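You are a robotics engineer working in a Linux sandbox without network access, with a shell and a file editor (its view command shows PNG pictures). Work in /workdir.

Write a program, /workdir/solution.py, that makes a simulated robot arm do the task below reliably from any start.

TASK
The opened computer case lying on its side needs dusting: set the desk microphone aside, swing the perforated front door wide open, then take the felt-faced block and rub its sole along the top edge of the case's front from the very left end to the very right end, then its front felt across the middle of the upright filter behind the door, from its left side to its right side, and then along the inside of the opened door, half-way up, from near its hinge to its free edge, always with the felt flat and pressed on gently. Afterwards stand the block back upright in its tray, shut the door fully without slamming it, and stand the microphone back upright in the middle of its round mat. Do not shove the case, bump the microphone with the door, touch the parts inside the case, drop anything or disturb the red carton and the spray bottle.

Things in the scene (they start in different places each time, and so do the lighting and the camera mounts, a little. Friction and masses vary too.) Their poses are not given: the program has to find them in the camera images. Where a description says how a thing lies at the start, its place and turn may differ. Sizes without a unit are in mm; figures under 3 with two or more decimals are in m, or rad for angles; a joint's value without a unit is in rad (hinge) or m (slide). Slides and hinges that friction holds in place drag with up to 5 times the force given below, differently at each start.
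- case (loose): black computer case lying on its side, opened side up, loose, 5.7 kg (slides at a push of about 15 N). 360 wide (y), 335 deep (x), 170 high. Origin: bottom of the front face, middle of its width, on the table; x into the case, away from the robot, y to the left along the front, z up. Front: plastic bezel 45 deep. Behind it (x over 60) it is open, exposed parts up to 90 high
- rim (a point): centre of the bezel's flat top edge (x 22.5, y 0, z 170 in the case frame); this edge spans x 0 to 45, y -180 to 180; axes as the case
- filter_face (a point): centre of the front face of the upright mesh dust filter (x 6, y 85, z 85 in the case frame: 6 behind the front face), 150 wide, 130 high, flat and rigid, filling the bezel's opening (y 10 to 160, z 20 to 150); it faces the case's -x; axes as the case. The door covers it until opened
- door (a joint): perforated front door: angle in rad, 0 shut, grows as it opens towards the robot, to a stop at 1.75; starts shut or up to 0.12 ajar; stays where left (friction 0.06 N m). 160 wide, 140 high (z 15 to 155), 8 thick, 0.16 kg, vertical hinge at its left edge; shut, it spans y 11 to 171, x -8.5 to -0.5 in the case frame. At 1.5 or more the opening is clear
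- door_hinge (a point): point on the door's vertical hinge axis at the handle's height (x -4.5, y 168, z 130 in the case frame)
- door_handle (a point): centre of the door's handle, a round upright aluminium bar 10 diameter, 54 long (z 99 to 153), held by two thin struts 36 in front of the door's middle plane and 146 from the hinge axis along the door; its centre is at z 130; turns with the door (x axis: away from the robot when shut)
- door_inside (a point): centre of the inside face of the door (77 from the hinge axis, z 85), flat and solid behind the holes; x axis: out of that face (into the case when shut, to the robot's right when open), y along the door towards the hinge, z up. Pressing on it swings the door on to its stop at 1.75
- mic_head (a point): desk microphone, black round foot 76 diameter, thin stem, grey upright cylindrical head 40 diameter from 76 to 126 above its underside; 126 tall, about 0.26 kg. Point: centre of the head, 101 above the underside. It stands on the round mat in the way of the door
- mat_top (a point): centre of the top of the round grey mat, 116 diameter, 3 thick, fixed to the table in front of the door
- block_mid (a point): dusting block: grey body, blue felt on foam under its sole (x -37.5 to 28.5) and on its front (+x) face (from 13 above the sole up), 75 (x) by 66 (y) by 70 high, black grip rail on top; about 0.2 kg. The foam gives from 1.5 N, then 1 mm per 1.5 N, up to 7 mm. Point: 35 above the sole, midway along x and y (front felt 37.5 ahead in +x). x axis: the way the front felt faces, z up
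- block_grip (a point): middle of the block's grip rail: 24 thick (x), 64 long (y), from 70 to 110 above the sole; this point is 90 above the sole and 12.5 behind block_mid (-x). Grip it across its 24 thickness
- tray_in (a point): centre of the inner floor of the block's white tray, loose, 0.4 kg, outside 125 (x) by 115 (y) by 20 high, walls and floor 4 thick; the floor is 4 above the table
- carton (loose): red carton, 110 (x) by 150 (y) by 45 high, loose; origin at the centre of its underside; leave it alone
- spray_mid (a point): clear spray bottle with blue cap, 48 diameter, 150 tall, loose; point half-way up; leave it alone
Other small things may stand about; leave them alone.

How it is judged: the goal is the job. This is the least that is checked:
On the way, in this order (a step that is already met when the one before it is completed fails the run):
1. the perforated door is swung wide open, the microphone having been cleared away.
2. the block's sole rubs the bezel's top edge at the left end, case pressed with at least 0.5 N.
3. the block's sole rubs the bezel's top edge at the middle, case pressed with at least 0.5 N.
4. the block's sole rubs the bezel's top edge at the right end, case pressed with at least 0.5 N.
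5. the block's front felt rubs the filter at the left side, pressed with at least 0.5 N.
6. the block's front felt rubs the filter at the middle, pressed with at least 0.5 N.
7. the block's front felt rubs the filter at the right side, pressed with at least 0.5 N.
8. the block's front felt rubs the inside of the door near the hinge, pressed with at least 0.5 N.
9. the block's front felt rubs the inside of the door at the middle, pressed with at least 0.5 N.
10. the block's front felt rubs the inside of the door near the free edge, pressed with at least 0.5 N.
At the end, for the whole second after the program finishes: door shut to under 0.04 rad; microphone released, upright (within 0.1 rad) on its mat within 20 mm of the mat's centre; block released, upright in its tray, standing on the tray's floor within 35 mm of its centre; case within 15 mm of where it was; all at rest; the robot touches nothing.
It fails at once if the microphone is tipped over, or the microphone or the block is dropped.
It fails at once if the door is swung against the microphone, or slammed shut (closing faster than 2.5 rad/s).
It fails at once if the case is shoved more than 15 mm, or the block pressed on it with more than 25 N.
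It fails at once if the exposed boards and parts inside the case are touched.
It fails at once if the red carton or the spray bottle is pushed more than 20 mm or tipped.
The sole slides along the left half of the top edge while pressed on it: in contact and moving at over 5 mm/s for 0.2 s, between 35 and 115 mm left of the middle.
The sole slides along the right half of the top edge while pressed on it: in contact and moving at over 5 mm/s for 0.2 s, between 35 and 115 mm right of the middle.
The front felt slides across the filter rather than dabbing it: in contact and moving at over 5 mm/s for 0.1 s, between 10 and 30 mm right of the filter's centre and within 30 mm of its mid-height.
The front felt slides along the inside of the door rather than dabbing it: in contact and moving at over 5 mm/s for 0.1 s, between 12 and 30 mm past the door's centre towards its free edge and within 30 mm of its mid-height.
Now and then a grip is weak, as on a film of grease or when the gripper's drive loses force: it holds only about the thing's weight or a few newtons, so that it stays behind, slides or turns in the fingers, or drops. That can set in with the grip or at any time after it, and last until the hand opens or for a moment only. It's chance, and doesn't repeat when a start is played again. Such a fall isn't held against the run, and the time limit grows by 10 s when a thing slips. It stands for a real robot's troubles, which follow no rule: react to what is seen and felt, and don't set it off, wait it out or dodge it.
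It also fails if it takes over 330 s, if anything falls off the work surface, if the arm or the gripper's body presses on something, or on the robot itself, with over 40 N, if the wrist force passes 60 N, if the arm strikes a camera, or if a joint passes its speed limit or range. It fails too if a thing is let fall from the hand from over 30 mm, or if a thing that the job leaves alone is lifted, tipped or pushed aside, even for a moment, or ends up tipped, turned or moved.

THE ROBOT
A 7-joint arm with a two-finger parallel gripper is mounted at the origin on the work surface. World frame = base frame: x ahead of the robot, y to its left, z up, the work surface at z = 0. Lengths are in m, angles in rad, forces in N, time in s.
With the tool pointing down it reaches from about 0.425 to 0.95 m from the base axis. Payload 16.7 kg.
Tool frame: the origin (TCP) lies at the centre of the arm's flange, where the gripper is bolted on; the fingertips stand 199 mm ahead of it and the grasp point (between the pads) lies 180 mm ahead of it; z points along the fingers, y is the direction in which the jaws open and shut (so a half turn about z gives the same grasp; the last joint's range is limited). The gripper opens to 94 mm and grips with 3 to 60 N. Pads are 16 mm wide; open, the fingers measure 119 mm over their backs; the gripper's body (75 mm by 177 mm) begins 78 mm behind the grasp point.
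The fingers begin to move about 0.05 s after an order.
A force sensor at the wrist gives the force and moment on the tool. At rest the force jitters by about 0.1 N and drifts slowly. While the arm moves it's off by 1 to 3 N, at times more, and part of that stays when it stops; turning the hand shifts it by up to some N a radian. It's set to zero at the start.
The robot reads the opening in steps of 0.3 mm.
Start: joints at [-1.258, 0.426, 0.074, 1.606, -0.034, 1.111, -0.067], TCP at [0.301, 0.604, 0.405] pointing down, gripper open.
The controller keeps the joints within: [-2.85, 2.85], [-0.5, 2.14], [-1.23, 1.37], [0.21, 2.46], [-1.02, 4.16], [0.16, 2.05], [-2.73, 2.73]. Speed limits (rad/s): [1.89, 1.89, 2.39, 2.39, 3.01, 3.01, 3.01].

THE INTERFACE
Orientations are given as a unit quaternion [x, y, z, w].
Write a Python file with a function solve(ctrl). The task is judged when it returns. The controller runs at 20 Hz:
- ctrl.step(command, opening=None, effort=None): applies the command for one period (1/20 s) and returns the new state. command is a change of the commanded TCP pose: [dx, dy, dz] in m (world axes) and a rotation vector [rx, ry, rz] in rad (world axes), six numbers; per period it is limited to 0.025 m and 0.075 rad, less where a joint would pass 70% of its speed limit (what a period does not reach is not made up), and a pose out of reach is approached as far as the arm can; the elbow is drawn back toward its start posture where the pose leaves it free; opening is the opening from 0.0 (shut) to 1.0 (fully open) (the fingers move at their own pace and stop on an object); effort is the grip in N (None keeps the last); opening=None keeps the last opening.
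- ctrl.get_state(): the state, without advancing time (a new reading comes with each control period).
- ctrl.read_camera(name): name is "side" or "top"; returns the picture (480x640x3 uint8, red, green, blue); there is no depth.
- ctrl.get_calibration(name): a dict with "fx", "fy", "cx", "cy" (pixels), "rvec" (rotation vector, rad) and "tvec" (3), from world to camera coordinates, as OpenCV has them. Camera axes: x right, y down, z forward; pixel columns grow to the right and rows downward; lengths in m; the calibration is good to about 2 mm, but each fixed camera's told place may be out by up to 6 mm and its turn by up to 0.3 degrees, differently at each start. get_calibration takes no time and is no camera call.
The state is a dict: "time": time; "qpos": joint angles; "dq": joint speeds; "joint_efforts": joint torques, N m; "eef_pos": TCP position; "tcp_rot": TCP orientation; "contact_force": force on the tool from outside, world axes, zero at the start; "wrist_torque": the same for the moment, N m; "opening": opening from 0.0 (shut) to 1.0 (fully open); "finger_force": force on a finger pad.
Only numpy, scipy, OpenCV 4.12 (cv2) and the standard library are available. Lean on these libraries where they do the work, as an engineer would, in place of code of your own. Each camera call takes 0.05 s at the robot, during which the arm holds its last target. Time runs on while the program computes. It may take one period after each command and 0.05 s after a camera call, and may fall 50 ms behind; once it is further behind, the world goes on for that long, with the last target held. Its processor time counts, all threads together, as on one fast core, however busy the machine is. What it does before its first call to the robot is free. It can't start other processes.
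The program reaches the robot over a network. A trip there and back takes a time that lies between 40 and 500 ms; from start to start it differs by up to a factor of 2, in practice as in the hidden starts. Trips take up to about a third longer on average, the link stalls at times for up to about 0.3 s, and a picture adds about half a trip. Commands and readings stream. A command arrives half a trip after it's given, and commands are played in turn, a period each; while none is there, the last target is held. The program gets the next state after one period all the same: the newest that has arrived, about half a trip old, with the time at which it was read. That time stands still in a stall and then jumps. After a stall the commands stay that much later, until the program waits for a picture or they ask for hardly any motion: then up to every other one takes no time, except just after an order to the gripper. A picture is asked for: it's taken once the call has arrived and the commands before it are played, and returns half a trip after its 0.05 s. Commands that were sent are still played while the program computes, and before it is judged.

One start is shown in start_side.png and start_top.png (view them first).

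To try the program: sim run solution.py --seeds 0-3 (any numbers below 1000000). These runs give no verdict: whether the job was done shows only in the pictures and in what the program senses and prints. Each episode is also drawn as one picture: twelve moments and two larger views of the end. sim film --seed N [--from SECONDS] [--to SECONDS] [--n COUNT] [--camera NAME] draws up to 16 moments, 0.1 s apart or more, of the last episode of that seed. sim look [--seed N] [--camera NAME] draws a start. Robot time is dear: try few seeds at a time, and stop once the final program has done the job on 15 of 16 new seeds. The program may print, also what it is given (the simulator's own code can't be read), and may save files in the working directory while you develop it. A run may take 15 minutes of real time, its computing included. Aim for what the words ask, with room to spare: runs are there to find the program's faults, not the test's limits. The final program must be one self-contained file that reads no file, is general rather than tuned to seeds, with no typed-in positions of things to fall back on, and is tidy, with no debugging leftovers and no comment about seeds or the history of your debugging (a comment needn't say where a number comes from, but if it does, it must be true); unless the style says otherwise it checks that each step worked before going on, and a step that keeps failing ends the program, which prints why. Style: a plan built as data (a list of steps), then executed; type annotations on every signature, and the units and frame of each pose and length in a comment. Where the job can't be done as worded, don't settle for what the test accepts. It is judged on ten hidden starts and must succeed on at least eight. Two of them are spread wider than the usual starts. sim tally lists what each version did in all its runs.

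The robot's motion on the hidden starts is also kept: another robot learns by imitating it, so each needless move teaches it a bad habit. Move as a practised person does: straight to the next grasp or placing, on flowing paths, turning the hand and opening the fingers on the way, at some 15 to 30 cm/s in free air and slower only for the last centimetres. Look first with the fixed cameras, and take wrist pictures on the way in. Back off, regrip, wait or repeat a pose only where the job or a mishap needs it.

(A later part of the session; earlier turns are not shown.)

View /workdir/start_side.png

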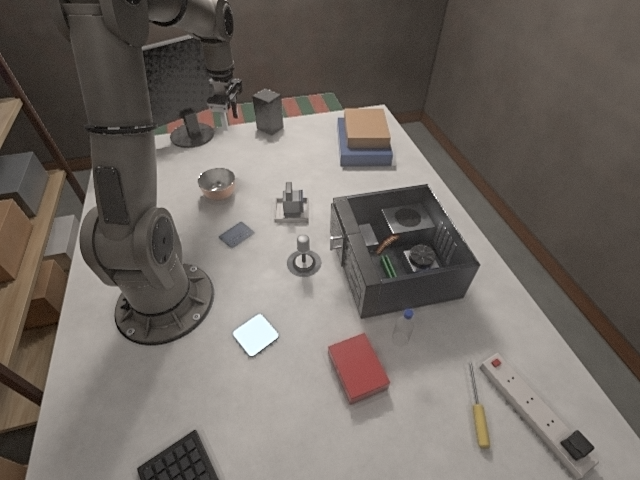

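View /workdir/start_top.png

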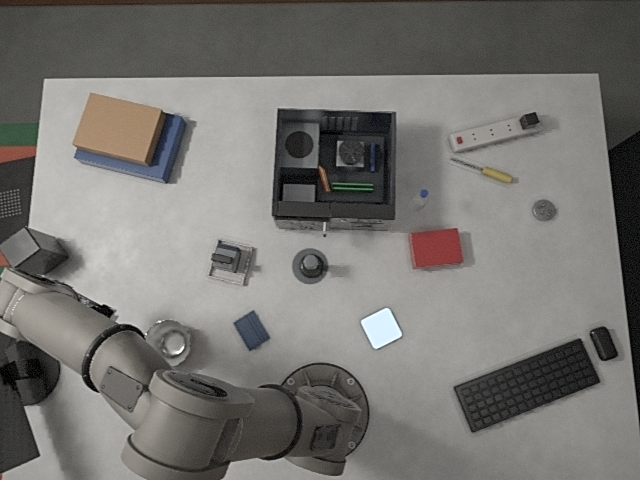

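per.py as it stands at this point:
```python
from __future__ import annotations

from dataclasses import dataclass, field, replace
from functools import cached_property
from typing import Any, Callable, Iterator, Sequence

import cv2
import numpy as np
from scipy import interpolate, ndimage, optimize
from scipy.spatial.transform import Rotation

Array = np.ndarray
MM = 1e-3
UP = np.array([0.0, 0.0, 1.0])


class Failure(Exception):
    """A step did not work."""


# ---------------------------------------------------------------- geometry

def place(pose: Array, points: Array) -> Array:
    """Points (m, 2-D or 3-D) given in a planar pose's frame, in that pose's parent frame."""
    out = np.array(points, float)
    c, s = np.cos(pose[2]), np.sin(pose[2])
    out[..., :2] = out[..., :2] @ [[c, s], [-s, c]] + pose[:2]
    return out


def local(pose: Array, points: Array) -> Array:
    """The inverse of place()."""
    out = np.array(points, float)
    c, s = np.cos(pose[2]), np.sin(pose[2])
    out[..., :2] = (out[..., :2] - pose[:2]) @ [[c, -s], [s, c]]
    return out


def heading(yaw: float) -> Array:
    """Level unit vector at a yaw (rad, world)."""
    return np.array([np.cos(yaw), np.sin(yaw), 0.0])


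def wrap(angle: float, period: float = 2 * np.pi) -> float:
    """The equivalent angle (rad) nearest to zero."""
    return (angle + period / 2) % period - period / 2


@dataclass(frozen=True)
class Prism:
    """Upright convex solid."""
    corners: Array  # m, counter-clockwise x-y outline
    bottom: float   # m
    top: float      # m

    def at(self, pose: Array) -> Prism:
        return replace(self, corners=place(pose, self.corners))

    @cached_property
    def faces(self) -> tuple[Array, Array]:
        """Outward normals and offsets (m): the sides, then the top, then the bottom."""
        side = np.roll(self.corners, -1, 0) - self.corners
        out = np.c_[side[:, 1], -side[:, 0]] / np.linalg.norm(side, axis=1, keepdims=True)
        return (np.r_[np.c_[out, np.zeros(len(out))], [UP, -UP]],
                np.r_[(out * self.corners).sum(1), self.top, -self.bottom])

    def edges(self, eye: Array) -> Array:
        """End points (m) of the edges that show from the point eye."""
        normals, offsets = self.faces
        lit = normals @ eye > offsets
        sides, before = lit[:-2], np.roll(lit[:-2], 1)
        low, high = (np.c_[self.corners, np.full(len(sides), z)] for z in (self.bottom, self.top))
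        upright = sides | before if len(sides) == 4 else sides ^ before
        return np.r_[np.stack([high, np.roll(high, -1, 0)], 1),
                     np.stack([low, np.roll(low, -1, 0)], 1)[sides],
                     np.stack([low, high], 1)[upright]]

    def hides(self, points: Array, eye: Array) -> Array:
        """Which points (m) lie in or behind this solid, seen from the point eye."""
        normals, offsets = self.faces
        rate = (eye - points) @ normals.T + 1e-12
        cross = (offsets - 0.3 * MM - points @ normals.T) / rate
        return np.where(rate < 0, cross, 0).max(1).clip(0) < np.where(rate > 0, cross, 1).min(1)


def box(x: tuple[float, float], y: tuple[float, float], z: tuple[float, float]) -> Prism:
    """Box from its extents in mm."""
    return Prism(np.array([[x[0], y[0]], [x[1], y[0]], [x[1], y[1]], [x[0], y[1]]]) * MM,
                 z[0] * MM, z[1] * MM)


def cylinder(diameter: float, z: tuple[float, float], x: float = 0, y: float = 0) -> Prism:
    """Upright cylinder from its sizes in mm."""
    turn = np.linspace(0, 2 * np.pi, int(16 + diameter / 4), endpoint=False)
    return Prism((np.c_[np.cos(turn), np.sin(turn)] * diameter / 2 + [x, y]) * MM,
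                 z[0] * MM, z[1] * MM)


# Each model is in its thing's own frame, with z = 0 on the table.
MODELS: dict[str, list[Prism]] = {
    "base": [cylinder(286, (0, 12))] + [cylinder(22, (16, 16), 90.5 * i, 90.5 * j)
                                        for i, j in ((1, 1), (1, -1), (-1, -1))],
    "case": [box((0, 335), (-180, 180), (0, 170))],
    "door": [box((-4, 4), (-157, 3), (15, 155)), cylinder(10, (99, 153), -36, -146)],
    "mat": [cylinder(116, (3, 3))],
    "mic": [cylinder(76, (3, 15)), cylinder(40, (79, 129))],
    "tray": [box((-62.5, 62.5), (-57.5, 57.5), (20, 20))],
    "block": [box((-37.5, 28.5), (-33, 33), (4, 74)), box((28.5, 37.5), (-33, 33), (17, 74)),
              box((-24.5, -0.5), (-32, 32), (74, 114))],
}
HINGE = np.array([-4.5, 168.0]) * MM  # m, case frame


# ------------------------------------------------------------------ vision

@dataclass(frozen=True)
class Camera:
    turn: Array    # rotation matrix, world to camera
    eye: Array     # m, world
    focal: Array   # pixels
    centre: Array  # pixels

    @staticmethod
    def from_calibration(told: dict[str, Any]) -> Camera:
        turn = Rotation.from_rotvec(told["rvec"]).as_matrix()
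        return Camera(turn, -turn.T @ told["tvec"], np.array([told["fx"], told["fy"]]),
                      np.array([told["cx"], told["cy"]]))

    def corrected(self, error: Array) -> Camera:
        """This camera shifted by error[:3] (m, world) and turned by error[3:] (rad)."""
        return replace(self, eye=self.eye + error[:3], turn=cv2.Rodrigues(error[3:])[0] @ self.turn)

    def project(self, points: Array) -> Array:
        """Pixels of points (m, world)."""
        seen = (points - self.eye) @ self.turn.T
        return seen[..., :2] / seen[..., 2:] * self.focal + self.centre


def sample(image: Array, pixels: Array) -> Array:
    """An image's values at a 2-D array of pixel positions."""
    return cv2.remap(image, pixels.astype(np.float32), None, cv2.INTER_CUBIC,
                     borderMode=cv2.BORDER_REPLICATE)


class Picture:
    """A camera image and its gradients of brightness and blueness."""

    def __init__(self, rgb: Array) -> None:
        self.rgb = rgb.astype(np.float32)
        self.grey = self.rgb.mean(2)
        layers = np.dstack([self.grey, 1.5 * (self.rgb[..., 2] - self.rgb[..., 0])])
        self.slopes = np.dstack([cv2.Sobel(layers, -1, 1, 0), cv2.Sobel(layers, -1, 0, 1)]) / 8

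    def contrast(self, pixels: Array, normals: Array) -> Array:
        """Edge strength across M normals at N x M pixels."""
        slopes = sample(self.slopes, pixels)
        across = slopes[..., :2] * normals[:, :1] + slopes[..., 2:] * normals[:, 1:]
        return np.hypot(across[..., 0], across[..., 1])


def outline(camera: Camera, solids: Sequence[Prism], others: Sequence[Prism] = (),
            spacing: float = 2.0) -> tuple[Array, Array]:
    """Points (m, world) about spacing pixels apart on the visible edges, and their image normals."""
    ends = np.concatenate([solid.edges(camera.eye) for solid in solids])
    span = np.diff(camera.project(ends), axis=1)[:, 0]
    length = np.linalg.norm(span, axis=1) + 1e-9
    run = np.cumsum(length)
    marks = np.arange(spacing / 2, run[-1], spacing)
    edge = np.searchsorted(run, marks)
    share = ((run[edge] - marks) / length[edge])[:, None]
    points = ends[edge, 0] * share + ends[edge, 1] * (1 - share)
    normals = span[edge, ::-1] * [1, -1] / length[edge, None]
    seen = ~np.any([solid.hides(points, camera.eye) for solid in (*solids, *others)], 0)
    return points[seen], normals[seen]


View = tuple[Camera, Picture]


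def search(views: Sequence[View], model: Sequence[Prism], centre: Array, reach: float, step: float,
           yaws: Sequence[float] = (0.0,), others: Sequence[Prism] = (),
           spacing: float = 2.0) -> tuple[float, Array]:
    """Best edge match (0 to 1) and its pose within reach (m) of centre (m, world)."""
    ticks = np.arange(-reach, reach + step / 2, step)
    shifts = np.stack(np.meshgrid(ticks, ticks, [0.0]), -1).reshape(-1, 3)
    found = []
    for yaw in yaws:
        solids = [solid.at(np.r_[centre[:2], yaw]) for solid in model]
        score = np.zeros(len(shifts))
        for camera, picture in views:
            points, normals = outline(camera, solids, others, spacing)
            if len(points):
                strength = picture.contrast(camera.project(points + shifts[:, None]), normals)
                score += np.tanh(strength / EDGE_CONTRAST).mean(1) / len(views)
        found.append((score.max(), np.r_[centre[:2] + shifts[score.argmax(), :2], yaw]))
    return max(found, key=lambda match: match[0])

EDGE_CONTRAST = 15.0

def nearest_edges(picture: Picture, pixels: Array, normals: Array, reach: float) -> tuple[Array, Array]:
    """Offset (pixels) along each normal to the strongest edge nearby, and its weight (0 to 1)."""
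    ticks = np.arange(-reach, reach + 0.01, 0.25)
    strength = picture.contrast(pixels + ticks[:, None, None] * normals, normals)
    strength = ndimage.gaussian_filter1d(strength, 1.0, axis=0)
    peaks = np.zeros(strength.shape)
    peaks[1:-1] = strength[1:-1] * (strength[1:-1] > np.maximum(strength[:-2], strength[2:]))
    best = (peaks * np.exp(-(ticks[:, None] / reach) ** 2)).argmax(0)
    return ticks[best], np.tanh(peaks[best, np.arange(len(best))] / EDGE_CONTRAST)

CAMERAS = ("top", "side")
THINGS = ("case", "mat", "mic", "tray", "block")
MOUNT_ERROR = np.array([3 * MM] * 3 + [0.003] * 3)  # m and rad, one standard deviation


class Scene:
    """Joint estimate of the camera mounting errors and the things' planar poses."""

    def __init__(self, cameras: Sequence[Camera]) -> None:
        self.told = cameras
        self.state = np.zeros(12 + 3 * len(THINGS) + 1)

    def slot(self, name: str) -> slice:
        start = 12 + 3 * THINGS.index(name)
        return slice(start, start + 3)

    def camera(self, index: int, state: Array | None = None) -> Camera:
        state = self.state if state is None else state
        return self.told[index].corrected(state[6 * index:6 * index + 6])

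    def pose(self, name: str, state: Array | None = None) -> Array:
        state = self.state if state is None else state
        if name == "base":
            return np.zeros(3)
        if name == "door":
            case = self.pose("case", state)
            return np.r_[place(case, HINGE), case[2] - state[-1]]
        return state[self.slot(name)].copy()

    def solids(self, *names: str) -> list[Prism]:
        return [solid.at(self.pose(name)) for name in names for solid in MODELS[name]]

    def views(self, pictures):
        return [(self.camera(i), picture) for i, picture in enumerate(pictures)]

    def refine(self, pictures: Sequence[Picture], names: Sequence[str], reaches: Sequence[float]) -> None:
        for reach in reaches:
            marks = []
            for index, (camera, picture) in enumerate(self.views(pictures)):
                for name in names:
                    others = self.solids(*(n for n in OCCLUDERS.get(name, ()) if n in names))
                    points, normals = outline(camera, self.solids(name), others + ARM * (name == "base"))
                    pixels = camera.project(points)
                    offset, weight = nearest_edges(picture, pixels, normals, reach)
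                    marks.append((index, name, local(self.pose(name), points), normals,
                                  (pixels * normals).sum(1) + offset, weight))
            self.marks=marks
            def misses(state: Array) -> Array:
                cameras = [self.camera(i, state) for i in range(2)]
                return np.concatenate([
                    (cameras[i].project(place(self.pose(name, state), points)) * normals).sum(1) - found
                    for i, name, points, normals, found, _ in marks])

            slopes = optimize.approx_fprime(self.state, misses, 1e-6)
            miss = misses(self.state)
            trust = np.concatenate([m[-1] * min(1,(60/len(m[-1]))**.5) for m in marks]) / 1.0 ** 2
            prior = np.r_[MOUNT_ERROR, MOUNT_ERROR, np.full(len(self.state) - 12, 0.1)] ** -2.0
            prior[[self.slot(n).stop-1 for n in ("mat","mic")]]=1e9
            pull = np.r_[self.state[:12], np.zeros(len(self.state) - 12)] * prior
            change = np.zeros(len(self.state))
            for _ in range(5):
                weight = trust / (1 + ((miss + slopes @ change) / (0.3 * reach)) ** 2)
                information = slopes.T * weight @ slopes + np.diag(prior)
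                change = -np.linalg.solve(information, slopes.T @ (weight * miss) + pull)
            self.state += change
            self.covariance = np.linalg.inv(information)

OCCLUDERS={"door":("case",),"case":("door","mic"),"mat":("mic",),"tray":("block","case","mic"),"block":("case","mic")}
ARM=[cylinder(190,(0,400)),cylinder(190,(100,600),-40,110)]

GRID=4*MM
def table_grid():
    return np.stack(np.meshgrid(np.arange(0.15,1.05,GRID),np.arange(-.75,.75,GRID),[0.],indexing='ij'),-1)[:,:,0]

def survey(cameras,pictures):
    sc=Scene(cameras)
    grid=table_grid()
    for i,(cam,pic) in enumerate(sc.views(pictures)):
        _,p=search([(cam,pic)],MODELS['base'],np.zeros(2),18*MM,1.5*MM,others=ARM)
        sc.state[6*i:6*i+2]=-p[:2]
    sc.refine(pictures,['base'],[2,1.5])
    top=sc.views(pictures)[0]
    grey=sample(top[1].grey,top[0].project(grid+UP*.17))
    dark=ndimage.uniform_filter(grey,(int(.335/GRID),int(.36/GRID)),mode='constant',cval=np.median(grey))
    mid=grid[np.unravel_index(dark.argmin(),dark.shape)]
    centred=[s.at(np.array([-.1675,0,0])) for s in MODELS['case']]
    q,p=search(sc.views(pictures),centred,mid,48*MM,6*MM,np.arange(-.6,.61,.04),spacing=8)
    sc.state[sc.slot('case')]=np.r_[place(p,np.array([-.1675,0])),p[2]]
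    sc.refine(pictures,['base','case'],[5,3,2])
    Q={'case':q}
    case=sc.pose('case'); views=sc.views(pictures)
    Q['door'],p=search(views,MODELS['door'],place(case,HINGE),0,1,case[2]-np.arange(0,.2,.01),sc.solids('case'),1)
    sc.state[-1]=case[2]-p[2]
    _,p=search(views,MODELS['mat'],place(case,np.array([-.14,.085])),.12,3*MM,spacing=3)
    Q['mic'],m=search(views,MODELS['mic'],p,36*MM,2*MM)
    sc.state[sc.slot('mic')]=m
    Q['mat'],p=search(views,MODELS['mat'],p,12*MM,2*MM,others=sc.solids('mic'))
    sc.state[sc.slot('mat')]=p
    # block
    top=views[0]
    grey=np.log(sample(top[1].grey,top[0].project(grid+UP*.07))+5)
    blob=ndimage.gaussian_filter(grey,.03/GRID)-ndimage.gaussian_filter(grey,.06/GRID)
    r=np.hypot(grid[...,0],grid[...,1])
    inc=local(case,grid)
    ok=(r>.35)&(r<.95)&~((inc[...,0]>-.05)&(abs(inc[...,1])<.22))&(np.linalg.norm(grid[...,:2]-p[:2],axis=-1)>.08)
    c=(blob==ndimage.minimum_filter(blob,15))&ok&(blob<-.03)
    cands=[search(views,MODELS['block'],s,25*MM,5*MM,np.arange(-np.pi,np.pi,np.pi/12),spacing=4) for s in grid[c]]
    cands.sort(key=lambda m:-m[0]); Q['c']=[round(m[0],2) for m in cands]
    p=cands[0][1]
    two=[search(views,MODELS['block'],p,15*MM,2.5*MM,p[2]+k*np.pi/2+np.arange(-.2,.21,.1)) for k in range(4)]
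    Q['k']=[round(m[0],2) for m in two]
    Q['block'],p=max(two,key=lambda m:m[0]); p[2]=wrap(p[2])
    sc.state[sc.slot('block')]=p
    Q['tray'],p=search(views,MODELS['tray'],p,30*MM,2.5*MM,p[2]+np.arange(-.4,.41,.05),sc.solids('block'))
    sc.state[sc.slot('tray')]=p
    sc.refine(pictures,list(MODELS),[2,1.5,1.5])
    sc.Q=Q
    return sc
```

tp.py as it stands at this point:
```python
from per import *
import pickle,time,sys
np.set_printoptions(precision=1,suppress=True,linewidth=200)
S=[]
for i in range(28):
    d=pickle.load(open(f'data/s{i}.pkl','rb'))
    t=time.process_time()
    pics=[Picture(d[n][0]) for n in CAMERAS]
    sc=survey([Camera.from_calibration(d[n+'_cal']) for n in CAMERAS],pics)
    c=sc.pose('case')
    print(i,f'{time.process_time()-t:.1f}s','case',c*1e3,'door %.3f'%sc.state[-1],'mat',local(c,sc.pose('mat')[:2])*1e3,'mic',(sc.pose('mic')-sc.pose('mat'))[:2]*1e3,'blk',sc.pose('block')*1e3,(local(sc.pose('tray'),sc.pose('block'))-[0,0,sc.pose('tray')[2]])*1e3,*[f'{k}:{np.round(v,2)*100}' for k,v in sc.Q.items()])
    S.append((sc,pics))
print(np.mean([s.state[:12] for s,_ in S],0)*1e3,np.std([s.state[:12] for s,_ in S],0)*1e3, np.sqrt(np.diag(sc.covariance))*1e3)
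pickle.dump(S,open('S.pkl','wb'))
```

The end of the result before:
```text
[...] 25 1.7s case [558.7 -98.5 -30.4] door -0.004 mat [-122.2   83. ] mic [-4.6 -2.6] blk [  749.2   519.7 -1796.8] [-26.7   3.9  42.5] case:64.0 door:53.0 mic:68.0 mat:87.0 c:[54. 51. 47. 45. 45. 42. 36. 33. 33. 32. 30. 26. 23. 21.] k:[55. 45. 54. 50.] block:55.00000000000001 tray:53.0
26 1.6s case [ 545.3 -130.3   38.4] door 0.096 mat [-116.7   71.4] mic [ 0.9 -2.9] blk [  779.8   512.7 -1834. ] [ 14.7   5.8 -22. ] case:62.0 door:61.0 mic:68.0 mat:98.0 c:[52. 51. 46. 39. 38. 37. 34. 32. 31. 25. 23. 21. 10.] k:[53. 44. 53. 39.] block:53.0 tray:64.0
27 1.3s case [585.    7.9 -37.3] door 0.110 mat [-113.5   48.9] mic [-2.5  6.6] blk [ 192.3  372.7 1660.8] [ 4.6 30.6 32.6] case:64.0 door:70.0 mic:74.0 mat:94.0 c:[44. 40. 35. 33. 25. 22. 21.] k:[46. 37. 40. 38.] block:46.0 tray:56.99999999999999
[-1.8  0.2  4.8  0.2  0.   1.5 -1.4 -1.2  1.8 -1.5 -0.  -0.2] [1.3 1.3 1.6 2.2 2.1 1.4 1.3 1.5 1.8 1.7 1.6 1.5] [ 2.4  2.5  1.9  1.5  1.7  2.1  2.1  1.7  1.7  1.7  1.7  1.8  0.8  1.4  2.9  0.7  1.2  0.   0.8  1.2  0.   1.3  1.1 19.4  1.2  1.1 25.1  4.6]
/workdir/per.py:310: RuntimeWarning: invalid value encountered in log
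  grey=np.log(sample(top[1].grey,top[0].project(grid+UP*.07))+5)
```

```bash
cd /workdir; cat > ov.py <<'E'
from per import *
import pickle,sys
def tile(sc,pics,ci,c,w,names=None,size=480):
    cam=sc.camera(ci); u=cam.project(np.asarray(c,float)); f=size/(2*w)
    M=np.array([[f,0,size/2-f*u[0]],[0,f,size/2-f*u[1]]])
    im=cv2.warpAffine((255*(pics[ci].rgb/255)**.75).astype(np.uint8)[...,::-1].copy(),M,(size,size),flags=cv2.INTER_CUBIC)
    for n in (names if names is not None else MODELS):
        p,_=outline(cam,sc.solids(n),sc.solids(*OCCLUDERS.get(n,())))
        for q in cam.project(p)@M[:,:2].T+M[:,2]: cv2.circle(im,tuple((q*16).astype(int)),18,(0,0,255),-1,cv2.LINE_AA,4)
    return im
if __name__=='__main__':
    S=pickle.load(open('S.pkl','rb'))
    rows=[]
    for i in (2,8):
        sc,p=S[i]
        rows.append(np.hstack([tile(sc,p,k,place(sc.pose('case'),np.array([.09,0,.1])),w,size=900) for k,w in((0,90),(1,100))]))
    cv2.imwrite('z1.png',np.vstack(rows))
E
python3 ov.py
```

View /workdir/z1.png

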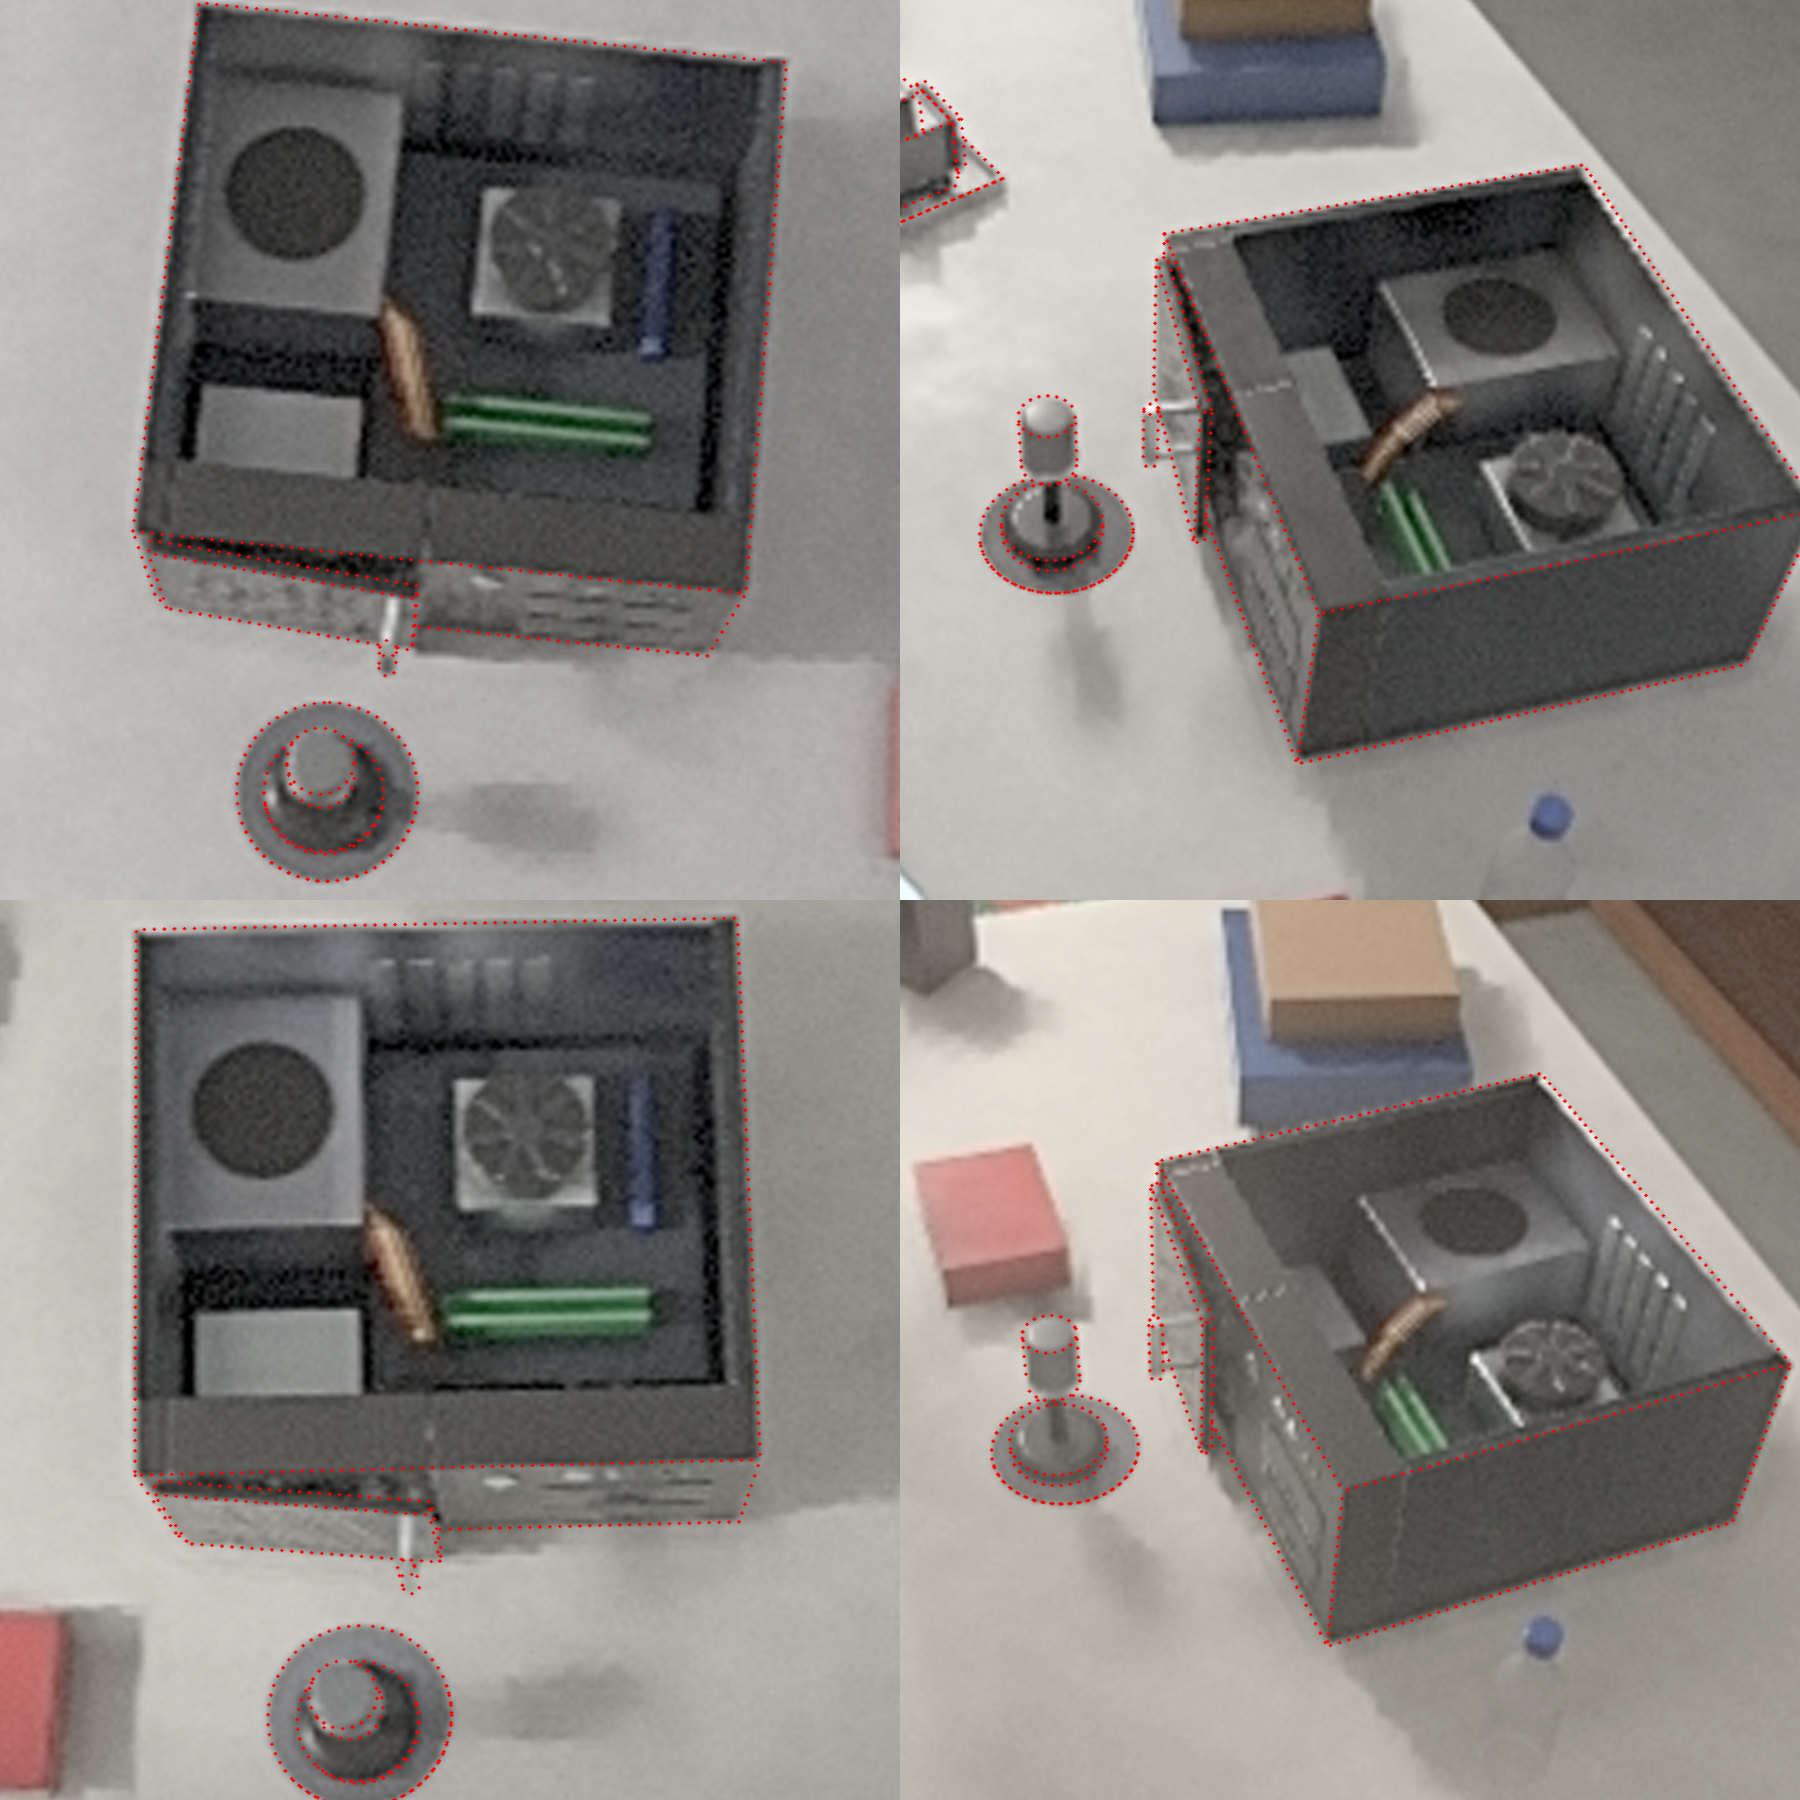

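```bash
cd /workdir; python3 - <<'E'
s=open('per.py').read()
a=s.index("    # block\n"); b=s.index("    sc.state[sc.slot('block')]=p")
s=s[:a]+'''    Q['block'],p=find_block(views,case,sc.solids('case','mic'),Q)
'''+s[b:]
s+='''

def tint(views, pose, x, y, z):
    """Mean RGB in each view on a level patch (extents in mm) of a thing at a pose."""
    patch=np.stack(np.meshgrid(np.linspace(*x,4),np.linspace(*y,12),[z]),-1)[:,:,0]*MM
    return np.array([sample(p.rgb,c.project(place(pose,patch))).mean((0,1)) for c,p in views])

def block_look(views,pose):
    felt=tint(views,pose,(31,35),(-28,28),74); body=tint(views,pose,(10,22),(-28,28),74)
    blue=np.log(felt[:,2]/felt[:,0]*body[:,0]/body[:,2]).mean()
    return 0.2*np.tanh(blue/.2)

def find_block(views,case,others,Q):
    grid=table_grid()
    cam,pic=views[0]
    bright=np.log(pic.rgb.max(2)+5)
    at=lambda z:sample(bright,cam.project(grid+UP*z))
    core=np.maximum(ndimage.gaussian_filter(at(.074),.015/GRID),ndimage.gaussian_filter(at(.114),.008/GRID))
    wide=ndimage.grey_closing(ndimage.gaussian_filter(at(.074),.015/GRID),int(.15/GRID))
    blob=core-wide
    r=np.hypot(grid[...,0],grid[...,1])
    inc=local(case,grid)
    ok=(r>.35)&(r<.95)&~((inc[...,0]>-.05)&(abs(inc[...,1])<.22))
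    c=(blob==ndimage.minimum_filter(blob,21))&ok&(blob<-.2)
    seeds=grid[c][np.argsort(blob[c])][:6]
    cands=[search(views,MODELS['block'],s,30*MM,5*MM,np.arange(-np.pi,np.pi,np.pi/10),spacing=4) for s in seeds]
    cands.sort(key=lambda m:-m[0]); Q['c']=[round(m[0],2) for m in cands]
    two=[search(views,MODELS['block'],p,15*MM,3*MM,p[2]+k*np.pi/2+np.arange(-.2,.21,.1),spacing=3) for _,p in cands[:2] for k in range(4)]
    two=[(q+block_look(views,p),p) for q,p in two]
    Q['k']=[round(m[0],2) for m in two]
    q,p=max(two,key=lambda m:m[0]); p[2]=wrap(p[2]); Q['d']=np.linalg.norm(seeds[:,:2]-p[:2],axis=1).min(),np.linalg.norm(seeds[:,:2]-p[:2],axis=1).argmin()/100
    return q,p
'''
s=s.replace('others + ARM * (name == "base"))','others + MASKS.get(name, lambda p:[])(self.pose(name)))')
s=s.replace('GRID=4*MM','MASKS={"base":lambda p:ARM,"case":lambda p:[box((333,337),(-182,182),(168,172)).at(p)]}\nGRID=4*MM')
open('per.py','w').write(s)
E
sed -i "s/np.round(v,2)\*100/np.round(np.array(v)*100)/" tp.py; OMP_NUM_THREADS=1 python3 tp.py | sed 's/case \[.*blk/blk/'
cat > av.py <<'E'
from per import *
import pickle
S=pickle.load(open('S.pkl','rb'))
def avg(name,ci,z,c,w,n=600):
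    t=np.linspace(w,-w,n);G=np.stack(np.meshgrid(t+c[0],t+c[1],[z],indexing='ij'),-1)[:,:,0]
    im=np.mean([sample(p[ci].rgb,sc.camera(ci).project(place(sc.pose(name),G))) for sc,p in S],0)
    im=(255*(im.clip(0)/255)**.7).astype(np.uint8)[...,::-1].copy()
    for s in MODELS[name]:
        for q in s.corners:
            u=((w-(q-c))/(2*w)*(n-1))[::-1]; cv2.circle(im,tuple(u.round().astype(int)),1,(0,0,255),-1)
    return im
cv2.imwrite('z1.png',np.vstack([np.hstack([avg('base',k,.016,(0,0),.16),avg('block',k,.074,(0,0),.07),avg('block',k,.114,(0,0),.07)]) for k in(0,1)]+[np.hstack([avg('case',0,.17,(.16,0),.2),avg('case',1,.17,(.16,0),.2),avg('mic',1,.015,(.0,0),.08)])]))
E
python3 av.py
```

View /workdir/z1.png

```text
0 1.3s blk [ 450.3  418.1 -256.1] [-13.2   5.6  27.9] case:71.0 door:81.0 mic:79.0 mat:97.0 c:[61. 50. 41. 37. 35. 25.] k:[84. 58. 66. 55. 49. 48. 46. 46.] d:[5. 4.] block:84.0 tray:75.0
1 1.4s blk [ 404.6 -488.2  -15.9] [ -5.4   1.9 130.4] case:65.0 door:65.0 mic:65.0 mat:92.0 c:[53. 50. 42. 36. 27. 26.] k:[73. 48. 47. 44. 33. 54. 43. 43.] d:[2. 1.] block:73.0 tray:69.0
2 1.9s blk [482.4 503.7 288.7] [ 3.8  9.2 10.1] case:78.0 door:83.0 mic:72.0 mat:99.0 c:[70. 52. 40. 40. 32. 24.] k:[79. 60. 65. 58. 55. 50. 49. 46.] d:[3. 3.] block:79.0 tray:81.0
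3 1.5s blk [ 428.  -366.9  333.8] [ 11.9  -3.  115.7] case:75.0 door:78.0 mic:81.0 mat:94.0 c:[63. 54. 40. 37. 36. 25.] k:[77. 49. 55. 47. 53. 53. 52. 54.] d:[2. 5.] block:77.0 tray:78.0
4 1.5s blk [ 411.1 -320.1   69.7] [15.9  6.  22.5] case:70.0 door:77.0 mic:71.0 mat:98.0 c:[58. 50. 38. 35. 33. 25.] k:[68. 45. 53. 42. 53. 48. 50. 47.] d:[1. 4.] block:68.0 tray:72.0
5 1.3s blk [535.9 356.9 -68.2] [-2.9  9.3 25.2] case:66.0 door:73.0 mic:78.0 mat:93.0 c:[67. 58. 53. 37. 29. 23.] k:[83. 57. 57. 54. 50. 49. 66. 53.] d:[3. 2.] block:83.0 tray:69.0
6 1.3s blk [395.3 473.6 343.1] [-5.7 -2.3 57.9] case:65.0 door:68.0 mic:74.0 mat:95.0 c:[66. 50. 29. 29. 24. 23.] k:[68. 56. 63. 59. 48. 44. 46. 45.] d:[1. 3.] block:68.0 tray:68.0
7 1.3s blk [ 355.2 -373.  -166.3] [  -3.2    5.1 -106. ] case:73.0 door:75.0 mic:76.0 mat:97.0 c:[49. 49. 39. 38. 35. 24.] k:[51. 53. 50. 47. 73. 44. 52. 43.] d:[1. 4.] block:73.0 tray:68.0
8 1.6s blk [ 341.8 -294.9  -20.8] [ -12.     0.7 -122. ] case:69.0 door:76.0 mic:72.0 mat:96.0 c:[56. 52. 39. 36. 30. 26.] k:[62. 46. 50. 40. 53. 47. 46. 49.] d:[1. 4.] block:62.0 tray:62.0
9 1.3s blk [400.  382.1 354. ] [ 7.1 10.2 49.6] case:69.0 door:72.0 mic:75.0 mat:89.0 c:[62. 50. 28. 27. 26. 23.] k:[74. 56. 59. 54. 55. 50. 48. 50.] d:[2. 1.] block:74.0 tray:72.0
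10 2.0s blk [ 425.4 -400.9  314.4] [ 8.6 -0.9 22.6] case:57.0 door:65.0 mic:58.0 mat:90.0 c:[52. 37. 37. 32. 32. 24.] k:[66. 45. 52. 42. 41. 38. 37. 35.] d:[2. 3.] block:66.0 tray:71.0
11 1.8s blk [ 403.4 -299.7   55.1] [ -5.9   2.2 -40.9] case:68.0 door:74.0 mic:70.0 mat:96.0 c:[55. 48. 36. 33. 31. 23.] k:[64. 39. 52. 37. 47. 45. 45. 44.] d:[2. 5.] block:64.0 tray:74.0
12 1.4s blk [427.  520.1 200.9] [  11.3   14.3 -120.1] case:64.0 door:64.0 mic:75.0 mat:91.0 c:[68. 49. 44. 34. 30. 23.] k:[81. 60. 62. 60. 38. 29. 49. 37.] d:[2. 1.] block:81.0 tray:84.0
13 1.6s blk [518.9 379.4  56.5] [ 9.1 10.3 20. ] case:70.0 door:66.0 mic:74.0 mat:93.0 c:[64. 46. 31. 29. 28. 22.] k:[74. 54. 55. 52. 50. 46. 45. 47.] d:[3. 2.] block:74.0 tray:74.0
14 1.4s blk [ 437.5 -332.8  146.8] [ 9.8  4.2 43.4] case:78.0 door:62.0 mic:75.0 mat:95.0 c:[51. 49. 31. 31. 31. 26.] k:[70. 48. 52. 45. 52. 45. 46. 47.] d:[2. 3.] block:70.0 tray:76.0
15 1.3s blk [ 427.7 -435.9  -80.2] [10.   2.  78.3] case:71.0 door:68.0 mic:74.0 mat:95.0 c:[52. 48. 45. 29. 27. 22.] k:[53. 48. 37. 35. 70. 46. 47. 44.] d:[2. 1.] block:70.0 tray:77.0
16 1.2s blk [390.  472.  342.6] [  -3.1    5.9 -161.5] case:67.0 door:64.0 mic:76.0 mat:91.0 c:[70. 56. 49. 30. 28. 27.] k:[78. 58. 60. 57. 65. 45. 44. 43.] d:[2. 2.] block:78.0 tray:81.0
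17 1.3s blk [ 186.2  374.2 1653.8] [ -11.8   26.9 -115.1] case:68.0 door:64.0 mic:64.0 mat:95.0 c:[48. 44. 44. 34. 31. 21.] k:[57. 52. 50. 43. 44. 39. 38. 39.] d:[2. 4.] block:57.0 tray:46.0
18 1.4s blk [ 414.1 -422.6 -303.5] [ 8.6  2.9 84. ] case:75.0 door:70.0 mic:75.0 mat:96.0 c:[59. 54. 33. 32. 31. 25.] k:[76. 46. 55. 48. 55. 50. 48. 50.] d:[1. 4.] block:76.0 tray:69.0
19 1.4s blk [ 442.8 -463.   234. ] [-2.9  5.3 73.5] case:79.0 door:74.0 mic:75.0 mat:93.0 c:[53. 50. 39. 29. 29. 25.] k:[75. 47. 52. 47. 51. 50. 50. 50.] d:[2. 1.] block:75.0 tray:73.0
20 1.3s blk [456.8 350.2 437.1] [  6.7   8.2 -18.6] case:79.0 door:80.0 mic:76.0 mat:99.0 c:[67. 56. 43. 40. 32. 23.] k:[74. 55. 65. 55. 57. 53. 51. 49.] d:[3. 3.] block:74.0 tray:78.0
21 1.5s blk [ 512.5   59.9 -371.2] [ -21.1  -11.3 -214.1] case:76.0 door:74.0 mic:74.0 mat:95.0 c:[47. 42. 31. 30. 24. 22.] k:[47. 45. 45. 40. 44. 41. 46. 44.] d:[2. 1.] block:47.0 tray:48.0
22 1.7s blk [ 379.2 -387.8  -94.4] [-11.8  -5.4  36.4] case:66.0 door:69.0 mic:71.0 mat:98.0 c:[47. 46. 46. 38. 36. 26.] k:[63. 43. 43. 40. 50. 47. 45. 46.] d:[1. 3.] block:63.0 tray:63.0
23 1.5s blk [  176.4   450.3 -1432.9] [ 24.8 -25.6 -74.3] case:67.0 door:78.0 mic:75.0 mat:94.0 c:[47. 42. 39. 36. 35. 31.] k:[47. 42. 45. 46. 46. 43. 48. 45.] d:[5. 5.] block:48.0 tray:56.0
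24 1.5s blk [ 402.3  352.3 -272.8] [  -0.6    5.  -109.2] case:73.0 door:77.0 mic:78.0 mat:94.0 c:[63. 51. 43. 35. 35. 26.] k:[84. 58. 68. 60. 50. 49. 50. 52.] d:[4. 5.] block:84.0 tray:69.0
25 1.3s blk [  748.9   519.5 -1799.7] [-28.1   1.9 -15.4] case:64.0 door:63.0 mic:68.0 mat:87.0 c:[53. 47. 41. 41. 27. 23.] k:[47. 44. 57. 44. 48. 44. 42. 39.] d:[2. 1.] block:57.0 tray:53.0
26 1.5s blk [ 446.5 -377.4   79.6] [10.2  5.6 97. ] case:62.0 door:63.0 mic:68.0 mat:98.0 c:[49. 47. 39. 37. 25. 23.] k:[68. 45. 48. 43. 48. 44. 47. 44.] d:[2. 4.] block:68.0 tray:73.0
27 1.4s blk [ 523.1  300.6 -364.3] [ 6.9 -0.9 95.3] case:64.0 door:71.0 mic:75.0 mat:94.0 c:[65. 47. 42. 35. 32. 24.] k:[82. 52. 64. 52. 50. 48. 43. 43.] d:[3. 3.] block:82.0 tray:77.0
[-1.3  0.1  3.6  0.5  0.2  1.7 -1.6 -1.2  1.8 -1.4 -0.2 -0.2] [1.3 1.3 1.2 2.2 2.  1.5 1.2 1.6 1.7 1.7 1.8 1.5] [ 2.4  2.5  2.   1.5  1.7  2.1  2.1  1.7  1.8  1.6  1.7  1.8  0.7  1.4  2.9  0.7  1.2  0.   0.8  1.2  0.   1.   1.4 12.1  1.   1.5 18.7  4.5]
```

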